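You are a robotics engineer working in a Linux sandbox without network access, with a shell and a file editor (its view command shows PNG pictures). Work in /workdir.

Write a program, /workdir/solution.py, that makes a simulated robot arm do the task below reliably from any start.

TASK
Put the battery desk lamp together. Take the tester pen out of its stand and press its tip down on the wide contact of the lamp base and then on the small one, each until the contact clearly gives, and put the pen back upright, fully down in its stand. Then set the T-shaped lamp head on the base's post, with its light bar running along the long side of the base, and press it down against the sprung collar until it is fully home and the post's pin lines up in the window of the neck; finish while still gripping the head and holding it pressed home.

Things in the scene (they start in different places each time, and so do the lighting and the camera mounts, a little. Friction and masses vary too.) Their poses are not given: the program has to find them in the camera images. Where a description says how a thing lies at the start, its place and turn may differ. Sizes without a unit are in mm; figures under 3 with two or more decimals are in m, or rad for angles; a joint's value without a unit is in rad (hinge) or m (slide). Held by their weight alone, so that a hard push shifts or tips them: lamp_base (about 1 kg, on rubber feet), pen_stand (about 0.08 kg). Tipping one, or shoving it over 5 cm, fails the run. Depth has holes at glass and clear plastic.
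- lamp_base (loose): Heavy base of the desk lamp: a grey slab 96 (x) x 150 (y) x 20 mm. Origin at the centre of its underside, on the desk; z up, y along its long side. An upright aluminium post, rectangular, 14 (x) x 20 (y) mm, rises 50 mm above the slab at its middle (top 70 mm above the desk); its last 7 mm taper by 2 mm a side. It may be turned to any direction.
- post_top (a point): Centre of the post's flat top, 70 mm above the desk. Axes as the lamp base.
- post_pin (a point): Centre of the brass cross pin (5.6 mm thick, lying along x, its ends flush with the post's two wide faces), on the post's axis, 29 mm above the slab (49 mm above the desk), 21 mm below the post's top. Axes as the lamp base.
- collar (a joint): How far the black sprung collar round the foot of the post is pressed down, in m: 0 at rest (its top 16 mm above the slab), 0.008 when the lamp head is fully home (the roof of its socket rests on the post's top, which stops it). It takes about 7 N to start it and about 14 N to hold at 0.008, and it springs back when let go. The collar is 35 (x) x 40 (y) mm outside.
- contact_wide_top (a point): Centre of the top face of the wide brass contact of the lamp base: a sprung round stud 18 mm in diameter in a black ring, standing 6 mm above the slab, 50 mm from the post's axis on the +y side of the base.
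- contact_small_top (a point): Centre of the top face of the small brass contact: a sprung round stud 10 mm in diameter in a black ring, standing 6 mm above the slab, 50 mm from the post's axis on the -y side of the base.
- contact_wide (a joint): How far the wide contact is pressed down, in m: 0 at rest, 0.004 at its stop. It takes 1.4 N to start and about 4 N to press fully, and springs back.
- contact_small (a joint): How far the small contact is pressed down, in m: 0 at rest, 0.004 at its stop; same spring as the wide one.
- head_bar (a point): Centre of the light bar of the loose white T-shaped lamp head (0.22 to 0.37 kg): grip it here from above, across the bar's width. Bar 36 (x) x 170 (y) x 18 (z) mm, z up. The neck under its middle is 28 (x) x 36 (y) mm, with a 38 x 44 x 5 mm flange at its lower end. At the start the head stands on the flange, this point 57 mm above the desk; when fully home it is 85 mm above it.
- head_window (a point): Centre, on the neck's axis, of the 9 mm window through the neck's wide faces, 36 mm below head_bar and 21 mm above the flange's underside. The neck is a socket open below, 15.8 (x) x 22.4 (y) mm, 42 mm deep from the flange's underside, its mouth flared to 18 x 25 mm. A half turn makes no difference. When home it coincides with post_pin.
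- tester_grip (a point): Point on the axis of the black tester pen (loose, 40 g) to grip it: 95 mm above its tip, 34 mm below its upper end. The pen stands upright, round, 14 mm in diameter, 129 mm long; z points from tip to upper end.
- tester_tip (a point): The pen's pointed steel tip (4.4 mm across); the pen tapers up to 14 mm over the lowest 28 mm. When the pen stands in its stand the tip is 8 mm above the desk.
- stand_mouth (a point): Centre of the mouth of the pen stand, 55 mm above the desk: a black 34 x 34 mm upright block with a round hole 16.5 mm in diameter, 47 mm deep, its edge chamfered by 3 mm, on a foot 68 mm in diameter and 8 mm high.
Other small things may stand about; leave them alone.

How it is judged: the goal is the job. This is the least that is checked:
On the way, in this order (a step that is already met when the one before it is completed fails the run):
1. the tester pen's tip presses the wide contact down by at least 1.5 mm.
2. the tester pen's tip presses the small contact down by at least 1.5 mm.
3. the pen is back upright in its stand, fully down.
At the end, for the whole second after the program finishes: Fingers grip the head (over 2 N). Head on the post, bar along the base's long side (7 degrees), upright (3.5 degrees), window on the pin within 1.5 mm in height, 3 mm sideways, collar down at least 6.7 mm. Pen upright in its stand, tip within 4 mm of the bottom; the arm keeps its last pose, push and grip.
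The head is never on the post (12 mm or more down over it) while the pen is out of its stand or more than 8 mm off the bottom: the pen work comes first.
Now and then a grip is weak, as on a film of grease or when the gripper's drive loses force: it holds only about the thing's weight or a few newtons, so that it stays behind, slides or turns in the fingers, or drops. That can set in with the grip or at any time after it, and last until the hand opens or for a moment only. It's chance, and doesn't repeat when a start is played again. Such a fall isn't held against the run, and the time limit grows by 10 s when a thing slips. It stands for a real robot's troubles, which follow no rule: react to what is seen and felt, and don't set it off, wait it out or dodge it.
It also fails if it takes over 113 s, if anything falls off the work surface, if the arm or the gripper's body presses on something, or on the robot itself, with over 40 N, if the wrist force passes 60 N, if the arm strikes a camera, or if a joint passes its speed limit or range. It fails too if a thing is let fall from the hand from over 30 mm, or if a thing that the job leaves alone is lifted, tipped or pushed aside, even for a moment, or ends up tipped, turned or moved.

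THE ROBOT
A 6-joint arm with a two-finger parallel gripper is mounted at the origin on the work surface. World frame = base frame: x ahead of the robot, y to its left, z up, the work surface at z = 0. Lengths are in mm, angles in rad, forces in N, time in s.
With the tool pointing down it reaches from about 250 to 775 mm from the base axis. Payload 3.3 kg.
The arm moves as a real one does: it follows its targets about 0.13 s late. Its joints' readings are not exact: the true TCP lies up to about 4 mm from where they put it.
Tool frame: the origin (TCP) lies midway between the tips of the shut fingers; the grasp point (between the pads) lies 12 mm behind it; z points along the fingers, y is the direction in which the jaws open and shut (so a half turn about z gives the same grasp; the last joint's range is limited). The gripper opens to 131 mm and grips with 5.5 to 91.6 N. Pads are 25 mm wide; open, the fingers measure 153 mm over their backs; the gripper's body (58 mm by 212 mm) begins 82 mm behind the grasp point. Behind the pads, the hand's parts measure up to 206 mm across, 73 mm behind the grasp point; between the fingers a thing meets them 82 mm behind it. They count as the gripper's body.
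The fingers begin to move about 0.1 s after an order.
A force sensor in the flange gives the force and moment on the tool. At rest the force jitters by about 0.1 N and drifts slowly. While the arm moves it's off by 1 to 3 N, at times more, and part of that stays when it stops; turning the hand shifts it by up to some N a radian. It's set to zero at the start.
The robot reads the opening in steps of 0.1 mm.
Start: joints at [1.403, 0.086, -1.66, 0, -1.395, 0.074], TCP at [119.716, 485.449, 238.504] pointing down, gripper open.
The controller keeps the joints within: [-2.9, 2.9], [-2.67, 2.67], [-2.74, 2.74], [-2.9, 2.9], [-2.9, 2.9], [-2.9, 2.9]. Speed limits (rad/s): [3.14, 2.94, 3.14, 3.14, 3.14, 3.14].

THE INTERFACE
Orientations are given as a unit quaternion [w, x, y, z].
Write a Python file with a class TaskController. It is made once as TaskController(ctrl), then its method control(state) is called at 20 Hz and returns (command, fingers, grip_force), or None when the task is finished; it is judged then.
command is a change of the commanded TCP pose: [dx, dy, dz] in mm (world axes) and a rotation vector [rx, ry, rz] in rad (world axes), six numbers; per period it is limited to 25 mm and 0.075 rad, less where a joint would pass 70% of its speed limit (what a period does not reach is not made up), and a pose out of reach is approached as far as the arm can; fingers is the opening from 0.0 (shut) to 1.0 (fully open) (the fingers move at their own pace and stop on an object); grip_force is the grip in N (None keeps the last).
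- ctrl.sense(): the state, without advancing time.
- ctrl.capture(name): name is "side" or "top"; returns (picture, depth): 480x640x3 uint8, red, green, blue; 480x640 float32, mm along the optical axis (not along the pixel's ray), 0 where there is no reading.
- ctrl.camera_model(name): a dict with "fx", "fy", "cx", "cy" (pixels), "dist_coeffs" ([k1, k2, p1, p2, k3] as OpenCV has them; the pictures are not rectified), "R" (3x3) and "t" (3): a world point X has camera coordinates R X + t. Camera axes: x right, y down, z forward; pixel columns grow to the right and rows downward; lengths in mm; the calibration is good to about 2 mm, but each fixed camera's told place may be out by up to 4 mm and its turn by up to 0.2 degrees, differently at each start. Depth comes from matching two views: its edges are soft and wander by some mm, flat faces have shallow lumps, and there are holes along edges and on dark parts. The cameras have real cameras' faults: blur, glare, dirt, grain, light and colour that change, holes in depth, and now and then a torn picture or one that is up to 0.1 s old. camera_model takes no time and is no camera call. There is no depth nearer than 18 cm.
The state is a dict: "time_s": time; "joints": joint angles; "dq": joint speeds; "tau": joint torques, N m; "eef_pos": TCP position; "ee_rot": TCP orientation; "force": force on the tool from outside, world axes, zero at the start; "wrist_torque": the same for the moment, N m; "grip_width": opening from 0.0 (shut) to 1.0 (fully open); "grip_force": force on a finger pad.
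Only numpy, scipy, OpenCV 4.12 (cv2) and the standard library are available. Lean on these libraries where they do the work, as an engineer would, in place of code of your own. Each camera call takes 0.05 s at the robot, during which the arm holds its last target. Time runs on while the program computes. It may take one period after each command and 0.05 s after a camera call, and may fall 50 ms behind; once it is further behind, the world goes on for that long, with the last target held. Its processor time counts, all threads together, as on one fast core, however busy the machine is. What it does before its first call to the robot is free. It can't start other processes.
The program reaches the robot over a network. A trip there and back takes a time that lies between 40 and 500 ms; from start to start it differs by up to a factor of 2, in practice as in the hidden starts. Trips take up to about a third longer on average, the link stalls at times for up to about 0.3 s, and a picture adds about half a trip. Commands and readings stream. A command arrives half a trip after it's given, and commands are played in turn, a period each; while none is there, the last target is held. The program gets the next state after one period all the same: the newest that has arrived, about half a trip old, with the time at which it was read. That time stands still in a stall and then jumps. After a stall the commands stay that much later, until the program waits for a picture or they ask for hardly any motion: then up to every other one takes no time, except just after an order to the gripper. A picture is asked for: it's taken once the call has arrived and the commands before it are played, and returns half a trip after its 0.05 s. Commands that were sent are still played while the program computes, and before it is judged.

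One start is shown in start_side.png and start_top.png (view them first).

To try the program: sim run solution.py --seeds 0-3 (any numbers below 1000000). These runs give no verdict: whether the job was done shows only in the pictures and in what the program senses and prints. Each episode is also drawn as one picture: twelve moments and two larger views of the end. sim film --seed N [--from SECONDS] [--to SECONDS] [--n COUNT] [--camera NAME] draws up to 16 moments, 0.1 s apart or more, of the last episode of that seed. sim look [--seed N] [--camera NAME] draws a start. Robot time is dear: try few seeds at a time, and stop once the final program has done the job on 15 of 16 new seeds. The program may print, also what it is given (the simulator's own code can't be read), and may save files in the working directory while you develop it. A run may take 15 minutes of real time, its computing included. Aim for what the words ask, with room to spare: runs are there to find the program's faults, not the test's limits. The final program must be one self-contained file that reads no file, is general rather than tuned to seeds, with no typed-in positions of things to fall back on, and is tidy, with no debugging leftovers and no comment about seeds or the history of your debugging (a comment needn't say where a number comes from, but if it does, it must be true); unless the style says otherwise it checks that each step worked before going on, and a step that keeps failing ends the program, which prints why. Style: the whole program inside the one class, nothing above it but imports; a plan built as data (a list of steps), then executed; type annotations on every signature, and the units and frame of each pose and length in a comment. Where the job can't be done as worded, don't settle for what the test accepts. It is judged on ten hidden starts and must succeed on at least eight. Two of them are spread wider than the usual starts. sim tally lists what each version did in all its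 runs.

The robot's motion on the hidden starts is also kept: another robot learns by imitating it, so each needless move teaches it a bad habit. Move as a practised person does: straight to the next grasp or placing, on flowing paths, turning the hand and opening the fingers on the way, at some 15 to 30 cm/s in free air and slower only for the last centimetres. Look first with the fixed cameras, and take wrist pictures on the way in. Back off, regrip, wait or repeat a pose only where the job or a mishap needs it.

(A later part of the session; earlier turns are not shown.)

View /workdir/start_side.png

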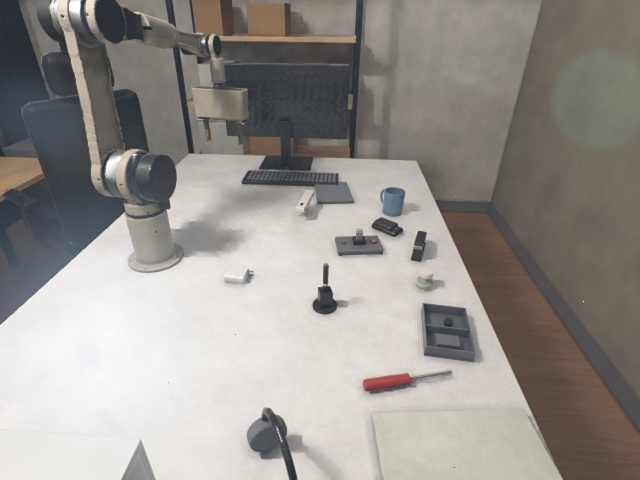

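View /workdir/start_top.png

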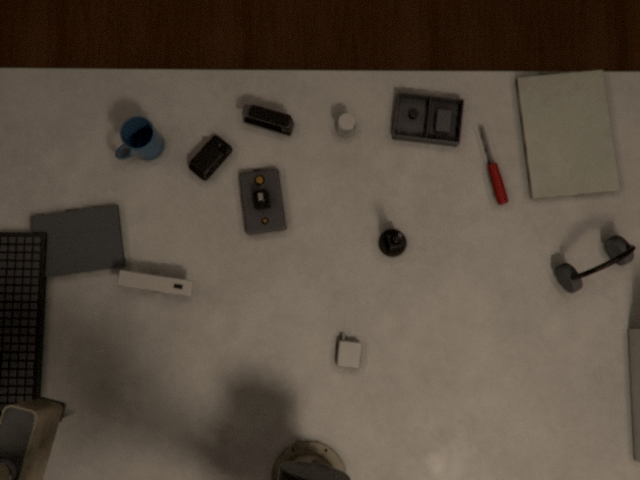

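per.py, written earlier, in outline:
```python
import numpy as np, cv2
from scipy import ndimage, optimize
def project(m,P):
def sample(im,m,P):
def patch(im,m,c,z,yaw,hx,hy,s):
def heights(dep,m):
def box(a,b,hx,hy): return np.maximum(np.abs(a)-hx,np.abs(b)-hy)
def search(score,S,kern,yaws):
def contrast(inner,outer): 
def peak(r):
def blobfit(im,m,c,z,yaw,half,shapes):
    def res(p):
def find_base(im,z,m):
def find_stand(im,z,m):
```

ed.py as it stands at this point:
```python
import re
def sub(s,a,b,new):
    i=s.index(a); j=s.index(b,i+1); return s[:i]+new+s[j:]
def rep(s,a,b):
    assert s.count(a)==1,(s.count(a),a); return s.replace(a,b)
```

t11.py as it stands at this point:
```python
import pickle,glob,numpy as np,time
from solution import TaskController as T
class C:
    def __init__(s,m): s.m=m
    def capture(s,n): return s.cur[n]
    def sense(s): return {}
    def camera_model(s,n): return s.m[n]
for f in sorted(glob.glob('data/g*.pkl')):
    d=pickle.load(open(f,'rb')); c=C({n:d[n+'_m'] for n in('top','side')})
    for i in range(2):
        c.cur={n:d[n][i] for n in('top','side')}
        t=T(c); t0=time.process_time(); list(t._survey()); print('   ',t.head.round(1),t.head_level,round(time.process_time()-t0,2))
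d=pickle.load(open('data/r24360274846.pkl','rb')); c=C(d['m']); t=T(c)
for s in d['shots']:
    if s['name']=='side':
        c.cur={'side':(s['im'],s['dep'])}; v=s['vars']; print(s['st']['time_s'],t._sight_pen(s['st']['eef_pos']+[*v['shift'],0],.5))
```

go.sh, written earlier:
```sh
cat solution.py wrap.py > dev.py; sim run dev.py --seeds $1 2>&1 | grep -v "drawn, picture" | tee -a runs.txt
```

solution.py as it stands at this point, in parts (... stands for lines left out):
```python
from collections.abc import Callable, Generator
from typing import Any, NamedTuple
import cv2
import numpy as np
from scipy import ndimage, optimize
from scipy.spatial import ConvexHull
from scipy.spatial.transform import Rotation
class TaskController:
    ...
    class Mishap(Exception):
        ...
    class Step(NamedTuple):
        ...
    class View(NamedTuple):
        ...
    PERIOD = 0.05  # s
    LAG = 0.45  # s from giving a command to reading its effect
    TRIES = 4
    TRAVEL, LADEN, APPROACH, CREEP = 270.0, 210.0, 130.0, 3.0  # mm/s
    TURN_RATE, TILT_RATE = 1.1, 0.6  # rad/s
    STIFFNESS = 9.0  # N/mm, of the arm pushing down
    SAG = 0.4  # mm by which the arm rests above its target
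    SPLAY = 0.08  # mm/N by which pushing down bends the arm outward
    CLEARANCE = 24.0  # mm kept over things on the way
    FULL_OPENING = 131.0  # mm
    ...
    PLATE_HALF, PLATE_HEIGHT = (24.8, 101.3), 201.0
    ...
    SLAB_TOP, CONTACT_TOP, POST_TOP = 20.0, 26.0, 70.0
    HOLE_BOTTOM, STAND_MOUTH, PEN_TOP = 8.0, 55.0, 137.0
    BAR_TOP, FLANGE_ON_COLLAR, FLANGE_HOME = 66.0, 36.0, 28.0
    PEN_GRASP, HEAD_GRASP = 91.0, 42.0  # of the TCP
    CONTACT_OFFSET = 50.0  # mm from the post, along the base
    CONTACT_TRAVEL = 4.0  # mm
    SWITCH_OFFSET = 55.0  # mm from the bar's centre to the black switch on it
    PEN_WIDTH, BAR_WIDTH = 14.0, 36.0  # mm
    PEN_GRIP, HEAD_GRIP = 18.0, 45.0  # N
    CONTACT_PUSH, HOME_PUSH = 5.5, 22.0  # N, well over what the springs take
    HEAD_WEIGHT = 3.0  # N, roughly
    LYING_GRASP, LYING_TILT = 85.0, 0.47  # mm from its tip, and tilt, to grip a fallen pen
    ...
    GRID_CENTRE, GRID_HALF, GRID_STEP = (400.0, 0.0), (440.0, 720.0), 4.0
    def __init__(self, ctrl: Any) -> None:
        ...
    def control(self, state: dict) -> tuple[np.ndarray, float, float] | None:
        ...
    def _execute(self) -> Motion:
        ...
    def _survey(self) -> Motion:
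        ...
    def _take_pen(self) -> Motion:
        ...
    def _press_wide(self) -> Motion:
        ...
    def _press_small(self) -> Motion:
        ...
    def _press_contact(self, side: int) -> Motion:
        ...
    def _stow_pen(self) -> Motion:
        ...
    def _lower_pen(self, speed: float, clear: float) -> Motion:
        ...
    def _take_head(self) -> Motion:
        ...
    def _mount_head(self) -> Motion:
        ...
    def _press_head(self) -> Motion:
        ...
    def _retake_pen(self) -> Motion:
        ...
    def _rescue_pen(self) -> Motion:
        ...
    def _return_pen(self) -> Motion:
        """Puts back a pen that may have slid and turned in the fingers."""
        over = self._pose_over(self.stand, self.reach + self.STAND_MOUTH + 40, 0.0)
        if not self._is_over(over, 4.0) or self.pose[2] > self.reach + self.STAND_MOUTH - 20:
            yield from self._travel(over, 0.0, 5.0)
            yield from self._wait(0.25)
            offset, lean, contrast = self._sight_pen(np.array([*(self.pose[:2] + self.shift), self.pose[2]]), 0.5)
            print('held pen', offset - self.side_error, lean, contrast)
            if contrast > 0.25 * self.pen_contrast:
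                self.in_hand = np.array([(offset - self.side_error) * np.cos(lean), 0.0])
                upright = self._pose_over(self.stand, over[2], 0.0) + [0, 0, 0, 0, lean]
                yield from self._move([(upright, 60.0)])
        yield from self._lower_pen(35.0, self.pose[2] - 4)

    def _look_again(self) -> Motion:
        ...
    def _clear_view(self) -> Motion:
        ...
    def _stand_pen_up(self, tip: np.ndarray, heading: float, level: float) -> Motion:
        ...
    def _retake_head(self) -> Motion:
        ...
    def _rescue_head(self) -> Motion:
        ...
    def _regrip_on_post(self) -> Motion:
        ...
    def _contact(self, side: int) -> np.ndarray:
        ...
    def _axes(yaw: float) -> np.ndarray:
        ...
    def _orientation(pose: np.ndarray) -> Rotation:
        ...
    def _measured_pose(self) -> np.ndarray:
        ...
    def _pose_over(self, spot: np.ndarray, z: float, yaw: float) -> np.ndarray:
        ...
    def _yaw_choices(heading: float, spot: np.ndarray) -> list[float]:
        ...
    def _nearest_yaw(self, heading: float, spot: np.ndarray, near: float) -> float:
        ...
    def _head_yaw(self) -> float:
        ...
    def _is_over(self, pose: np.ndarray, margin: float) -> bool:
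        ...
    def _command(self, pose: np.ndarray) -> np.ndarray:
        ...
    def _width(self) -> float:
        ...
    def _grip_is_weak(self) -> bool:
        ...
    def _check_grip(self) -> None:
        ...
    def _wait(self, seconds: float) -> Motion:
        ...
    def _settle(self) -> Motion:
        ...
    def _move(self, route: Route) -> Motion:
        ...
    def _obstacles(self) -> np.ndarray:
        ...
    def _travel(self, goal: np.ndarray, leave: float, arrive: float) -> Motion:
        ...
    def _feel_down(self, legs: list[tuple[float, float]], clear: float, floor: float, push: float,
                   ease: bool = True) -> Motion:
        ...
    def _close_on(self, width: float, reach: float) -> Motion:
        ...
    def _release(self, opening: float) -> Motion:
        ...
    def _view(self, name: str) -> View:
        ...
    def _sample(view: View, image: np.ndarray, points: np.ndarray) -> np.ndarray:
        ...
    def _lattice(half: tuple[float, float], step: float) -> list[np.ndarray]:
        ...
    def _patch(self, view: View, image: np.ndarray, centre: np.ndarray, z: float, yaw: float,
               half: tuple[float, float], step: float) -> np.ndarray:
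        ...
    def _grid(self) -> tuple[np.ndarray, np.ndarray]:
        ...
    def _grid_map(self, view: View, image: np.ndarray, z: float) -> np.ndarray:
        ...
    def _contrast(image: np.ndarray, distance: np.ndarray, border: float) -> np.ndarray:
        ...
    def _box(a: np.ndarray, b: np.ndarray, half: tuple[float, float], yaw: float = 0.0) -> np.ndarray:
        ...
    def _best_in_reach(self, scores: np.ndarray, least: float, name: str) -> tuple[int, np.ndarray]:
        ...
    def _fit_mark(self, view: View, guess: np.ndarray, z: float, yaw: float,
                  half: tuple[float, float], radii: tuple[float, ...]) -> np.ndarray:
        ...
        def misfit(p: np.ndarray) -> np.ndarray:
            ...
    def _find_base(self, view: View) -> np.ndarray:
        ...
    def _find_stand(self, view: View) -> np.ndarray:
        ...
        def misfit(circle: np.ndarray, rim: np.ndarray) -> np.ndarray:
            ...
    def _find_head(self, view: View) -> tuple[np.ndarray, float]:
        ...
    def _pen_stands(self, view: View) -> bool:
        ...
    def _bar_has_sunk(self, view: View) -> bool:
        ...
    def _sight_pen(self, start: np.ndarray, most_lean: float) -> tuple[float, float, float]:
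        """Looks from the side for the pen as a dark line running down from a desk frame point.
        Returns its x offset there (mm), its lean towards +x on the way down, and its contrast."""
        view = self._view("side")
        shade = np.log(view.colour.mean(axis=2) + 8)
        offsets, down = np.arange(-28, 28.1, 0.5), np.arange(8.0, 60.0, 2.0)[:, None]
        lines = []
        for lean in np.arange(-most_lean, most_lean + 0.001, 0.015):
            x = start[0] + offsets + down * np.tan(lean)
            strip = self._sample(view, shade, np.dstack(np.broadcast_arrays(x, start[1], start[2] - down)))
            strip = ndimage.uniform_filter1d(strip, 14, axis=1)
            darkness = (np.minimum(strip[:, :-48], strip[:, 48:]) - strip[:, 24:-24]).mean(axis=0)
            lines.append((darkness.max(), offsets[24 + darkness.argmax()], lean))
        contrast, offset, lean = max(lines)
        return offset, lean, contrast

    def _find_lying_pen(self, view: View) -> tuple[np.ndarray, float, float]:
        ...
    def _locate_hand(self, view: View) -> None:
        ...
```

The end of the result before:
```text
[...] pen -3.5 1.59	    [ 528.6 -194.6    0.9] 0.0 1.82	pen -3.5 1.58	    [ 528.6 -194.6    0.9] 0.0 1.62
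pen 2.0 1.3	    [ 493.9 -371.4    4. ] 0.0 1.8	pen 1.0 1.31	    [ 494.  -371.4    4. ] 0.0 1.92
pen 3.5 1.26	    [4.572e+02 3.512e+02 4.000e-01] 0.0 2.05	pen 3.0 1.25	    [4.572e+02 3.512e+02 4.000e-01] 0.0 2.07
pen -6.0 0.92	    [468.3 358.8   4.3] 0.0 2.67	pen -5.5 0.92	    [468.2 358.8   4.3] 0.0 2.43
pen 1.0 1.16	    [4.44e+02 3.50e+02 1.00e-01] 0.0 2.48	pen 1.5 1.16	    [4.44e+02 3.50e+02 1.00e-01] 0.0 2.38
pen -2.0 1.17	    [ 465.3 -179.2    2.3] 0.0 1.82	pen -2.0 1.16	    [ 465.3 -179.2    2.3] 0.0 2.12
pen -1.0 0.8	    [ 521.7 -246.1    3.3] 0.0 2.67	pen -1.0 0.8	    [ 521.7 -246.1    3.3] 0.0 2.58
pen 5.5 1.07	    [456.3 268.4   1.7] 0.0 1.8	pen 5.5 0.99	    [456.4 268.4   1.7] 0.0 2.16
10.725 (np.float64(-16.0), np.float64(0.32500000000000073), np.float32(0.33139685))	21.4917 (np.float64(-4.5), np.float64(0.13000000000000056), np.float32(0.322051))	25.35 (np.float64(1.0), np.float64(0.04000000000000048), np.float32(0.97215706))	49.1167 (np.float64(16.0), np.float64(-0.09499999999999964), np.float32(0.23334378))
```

```bash
cd /workdir; cat > t12.py <<'E'
import pickle,numpy as np,cv2
from per import sample
d=pickle.load(open('data/r24360274846.pkl','rb')); T=[]
for s in d['shots']:
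    if s['name']=='side' and s['st']['time_s']<40:
        p=s['st']['eef_pos']+[*s['vars']['shift'],0]; zz,xx=np.mgrid[30:-110:-.2,-50:50:.2]
        x=sample(s['im'][...,::-1].copy(),d['m']['side'],np.stack([p[0]+xx,p[1]+0*xx,p[2]+zz],-1))
        x=np.clip(x*(255/np.percentile(x,99)),0,255).astype(np.uint8)
        for z in(0,8,60): cv2.line(x,(0,150+z*5),(100,150+z*5),(0,0,255))
        cv2.line(x,(250,0),(250,100),(0,0,255)); T.append(x)
cv2.imwrite('pics/g.png',np.hstack(T))
E
python3 t12.py
```

View /workdir/pics/g.png

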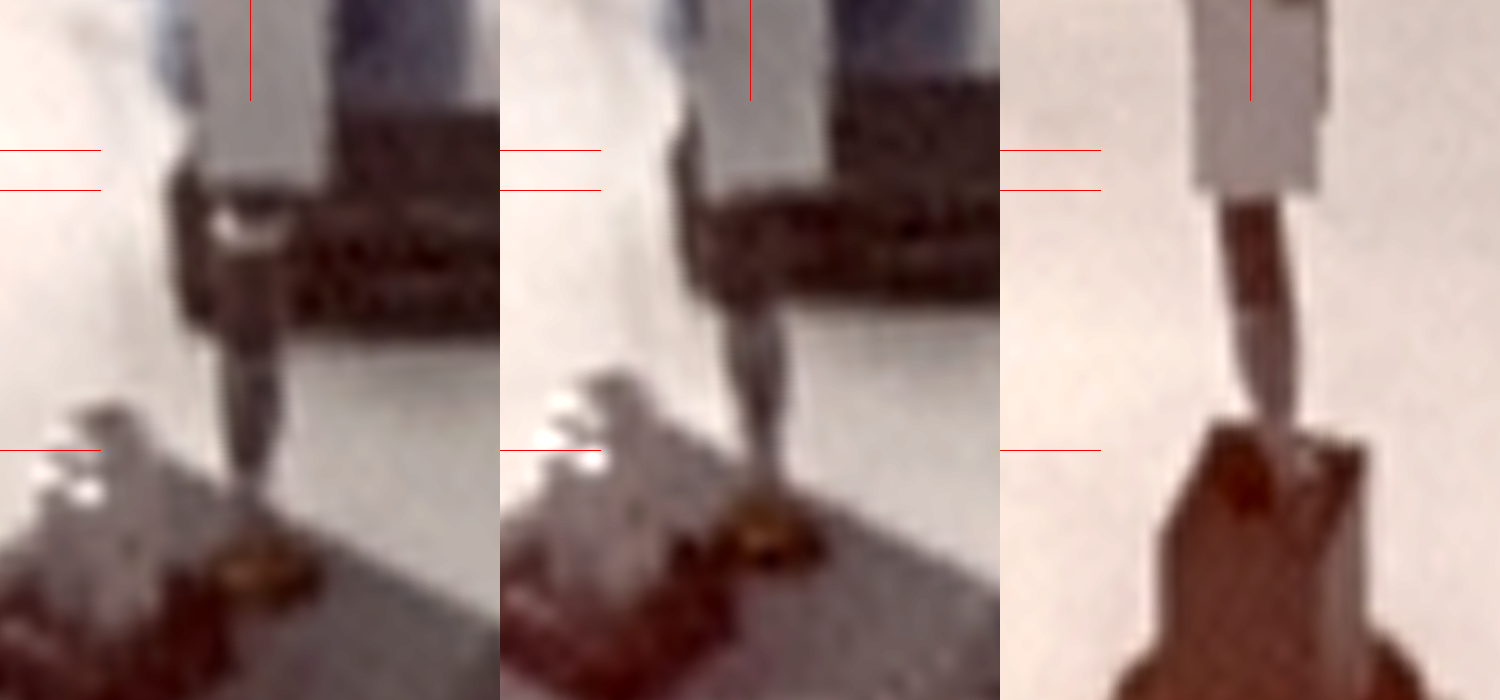

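```bash
cd /workdir; cat > p3.py <<'E'
from ed import *
s=open('solution.py').read()
s=rep(s,"""            strip = ndimage.uniform_filter1d(strip, 14, axis=1)
            darkness = (np.minimum(strip[:, :-48], strip[:, 48:]) - strip[:, 24:-24]).mean(axis=0)
""","""            core, flank = (ndimage.uniform_filter1d(strip, size, axis=1) for size in (27, 15))
            darkness = (np.minimum(flank[:, :-48], flank[:, 48:]) - core[:, 24:-24]).mean(axis=0)
""")
s=rep(s,"np.arange(8.0, 60.0, 2.0)","np.arange(10.0, 56.0, 2.0)")
s=rep(s,"contrast > 0.25 *","contrast > 0.4 *")
open('solution.py','w').write(s)
E
python3 p3.py; OMP_NUM_THREADS=1 python3 t11.py | paste - - - - | cut -c1-260; bash go.sh 8-15
```

```text
pen -4.0 0.82	    [ 456.3 -226.     4.1] 0.0 2.65	pen -3.5 0.82	    [ 456.4 -226.     4.1] 0.0 2.68
pen 5.0 1.09	    [ 452.1 -397.7    2.7] 0.0 2.02	pen 5.5 1.08	    [ 452.2 -397.7    2.7] 0.0 2.6
pen -0.5 0.59	    [ 483.4 -338.5    5.9] 0.0 2.57	pen -0.5 0.6	    [ 483.4 -338.7    5.9] 0.0 1.87
pen 0.0 1.1	    [507.3 276.7   6.1] 0.0 2.47	pen 0.0 1.1	    [507.3 276.6   6.1] 0.0 2.54
pen -3.5 1.19	    [ 528.6 -194.6    0.9] 0.0 2.02	pen -4.0 1.19	    [ 528.6 -194.6    0.9] 0.0 2.61
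pen 1.5 0.98	    [ 493.9 -371.4    4. ] 0.0 2.1	pen 1.5 0.99	    [ 494.  -371.4    4. ] 0.0 1.85
pen 2.5 1.02	    [4.572e+02 3.512e+02 4.000e-01] 0.0 2.16	pen 2.5 1.01	    [4.572e+02 3.512e+02 4.000e-01] 0.0 2.14
pen -7.0 0.84	    [468.3 358.8   4.3] 0.0 1.92	pen -7.0 0.84	    [468.2 358.8   4.3] 0.0 1.9
pen -0.5 0.99	    [4.44e+02 3.50e+02 1.00e-01] 0.0 1.85	pen -0.5 0.99	    [4.44e+02 3.50e+02 1.00e-01] 0.0 1.98
pen -2.0 0.96	    [ 465.3 -179.2    2.3] 0.0 2.38	pen -2.0 0.94	    [ 465.3 -179.2    2.3] 0.0 2.24
pen -1.5 0.67	    [ 521.7 -246.1    3.3] 0.0 2.3	pen -1.5 0.67	    [ 521.7 -246.1    3.3] 0.0 1.91
pen 5.0 0.93	    [456.3 268.4   1.7] 0.0 2.7	pen 5.0 0.85	    [456.4 268.4   1.7] 0.0 2.65
10.725 (np.float64(-16.0), np.float64(0.34000000000000075), np.float32(0.17432368))	21.4917 (np.float64(-10.5), np.float64(0.2650000000000007), np.float32(0.20747475))	25.35 (np.float64(-1.5), np.float64(0.11500000000000055), np.float32(0.8546713))	49.1167 (np
seed 8: ran (30.87 s, 0.57 s of it while the program computed)
  peaks (forces smoothed over 0.04 s; joint_speed as a share of its limit): {'wrist_N': 29.49, 'joint_speed': 0.26}
  printed:
    pen -0.5 0.99
    hand [1.  1.5] [1.38 1.58]
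    press [ 2.3 11.1] 2.4
    hand [-1.2 -0.6] [1.52 0.85]
    press [2.4 8.3] 2.3
    stow [0.6 3. ]
    hand [-1.3 -0. ] [1.62 0.88]
    hand [-0.5  0.8] [1.66 0.89]
    bar 222 -1.005767822265625
    mount 3.0 [0.6 6.7]
    seat [ 0.4 25.8] [-7.5 -1.8 31.3]
    The lamp is assembled.
    log 25161475472
seed 9: ran (30.86 s, 0.56 s of it while the program computed)
  peaks (forces smoothed over 0.04 s; joint_speed as a share of its limit): {'wrist_N': 27.38, 'joint_speed': 0.31}
  printed:
    pen -7.0 0.83
    hand [4.4 4.5] [1.69 1.45]
    press [0.8 5.7] 3.7
    hand [4.  4.8] [1.54 0.82]
    press [0.8 6.8] 4.2
    stow [0.6 2.9]
    hand [3.1 2.8] [1.55 0.83]
    hand [4.8 5.1] [1.69 1.54]
    bar 144 -2.0729904174804688
    mount 3.0 [0.6 6.6]
    seat [ 0.4 22.1] [-6.4  2.3 28.9]
    The lamp is assembled.
    log 25161534826
seed 10: ran (29.42 s, 0.64 s of it while the program computed)
  peaks (forces smoothed over 0.04 s; joint_speed as a share of its limit): {'wrist_N': 29.88, 'joint_speed': 0.42}
  printed:
    pen -1.5 0.67
    hand [-1.  -1.2] [1.7  0.84]
    press [1. 6.] 3.9
    hand [-1.   1.4] [1.65 1.69]
    press [0.9 6.3] 3.9
    stow [0.6 4.2]
    hand [-0.5  2.2] [1.64 1.69]
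    hand [-1.3  0.4] [1.67 0.87]
    bar 4 4.5606842041015625
    mount 3.0 [0.8 7.4]
    seat [ 0.3 23.5] [-4.4 -1.6 32.5]
    The lamp is assembled.
    log 25161232724
seed 11: ran (31.91 s, 0.61 s of it while the program computed)
  peaks (forces smoothed over 0.04 s; joint_speed as a share of its limit): {'wrist_N': 32.0, 'joint_speed': 0.46}
  printed:
    pen 5.0 0.94
    hand [-4.2  1.4] [1.7 1.7]
    press [1.1 6.2] 4.2
    hand [-5.4  2.8] [1.16 1.62]
    press [1.  6.7] 3.9
    stow [0.6 4.9]
    hand [-7.2  0.8] [1.65 1.69]
    hand [-6.   2.4] [1.43 1.56]
    bar 63 0.6948394775390625
    mount 3.0 [0.9 6.6]
    seat [ 0.4 23.3] [-6.5  1.9 33.8]
    The lamp is assembled.
    log 25161681546
seed 12: ran (29.07 s, 0.66 s of it while the program computed)
  peaks (forces smoothed over 0.04 s; joint_speed as a share of its limit): {'wrist_N': 27.01, 'joint_speed': 0.2}
  printed:
    pen -9.0 0.88
    hand [-1.1  2.6] [1.62 0.9 ]
    press [0.8 6. ] 3.8
    hand [-1.   3.3] [1.64 0.88]
    press [0.7 5.6] 4.0
    stow [0.6 5.2]
    hand [0.6 5.3] [1.16 1.67]
    hand [-1.6  3.5] [1.6  0.88]
    bar 93 2.0349273681640625
    mount 3.0 [0.7 8.3]
    seat [ 0.6 22.7] [-7.1 -1.3 28.3]
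    The lamp is assembled.
    log 25253579564
seed 13: ran (42.81 s, 0.7 s of it while the program computed)
  peaks (forces smoothed over 0.04 s; joint_speed as a share of its limit): {'wrist_N': 34.68, 'joint_speed': 0.27}
  printed:
    pen -5.5 0.59
    hand [0.5 2.3] [1.59 0.8 ]
    press [-2.1  2.4] 7.2
    9.7 s, trying to press the wide contact: the pen met no stop
    held pen 0.5 0.025000000000000466 0.61371744
    stow [-3.1  0.2]
    press [0.5 5.5] 3.8
    hand [2.2 3.6] [1.6  0.68]
    press [0.4 6.2] 4.0
    stow [0.2 2.4]
    hand [1.6 2.9] [1.57 0.78]
    hand [2.1 5. ] [1.66 1.  ]
    bar 144 -2.5417404174804688
    mount 3.0 [0.9 6.8]
    seat [ 0.4 23.4] [-6.1  0.6 36.3]
    The lamp is assembled.
    log 25254937123
seed 14: ran (30.7 s, 0.61 s of it while the program computed)
  peaks (forces smoothed over 0.04 s; joint_speed as a share of its limit): {'wrist_N': 38.87, 'joint_speed': 0.27}
  printed:
    pen -0.5 0.67
    hand [-1.8  5.7] [1.53 1.66]
    press [0.9 6.2] 4.1
    hand [-2.6  5.9] [1.56 0.84]
    press [1.  5.6] 4.0
    stow [0.7 4.5]
    hand [-4.7  5.1] [1.55 1.63]
    hand [-1.7  5.1] [1.38 0.94]
    bar 144 -2.1642990112304688
    mount 3.0 [0.9 7.9]
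    seat [ 0.1 26.1] [-6.4  2.4 40.3]
    The lamp is assembled.
    log 25255282124
seed 15: ran (32.2 s, 0.61 s of it while the program computed)
  peaks (forces smoothed over 0.04 s; joint_speed as a share of its limit): {'wrist_N': 29.17, 'joint_speed': 0.43}
  printed:
    pen -0.5 1.15
    hand [-0.1  5.3] [1.58 1.65]
    press [0.9 6.2] 3.7
    hand [-1.9  3.8] [1.63 0.85]
    press [0.9 5.8] 3.8
    stow [0.6 5.9]
    hand [-2.7  3.6] [1.53 0.85]
    hand [-1.3  5.4] [1.44 1.63]
    bar 162 -5.552146911621094
    mount 3.0 [1.1 6.2]
    seat [-0.1 23.6] [-3.1 -2.9 32.3]
    The lamp is assembled.
    log 25260473070
8 run
```

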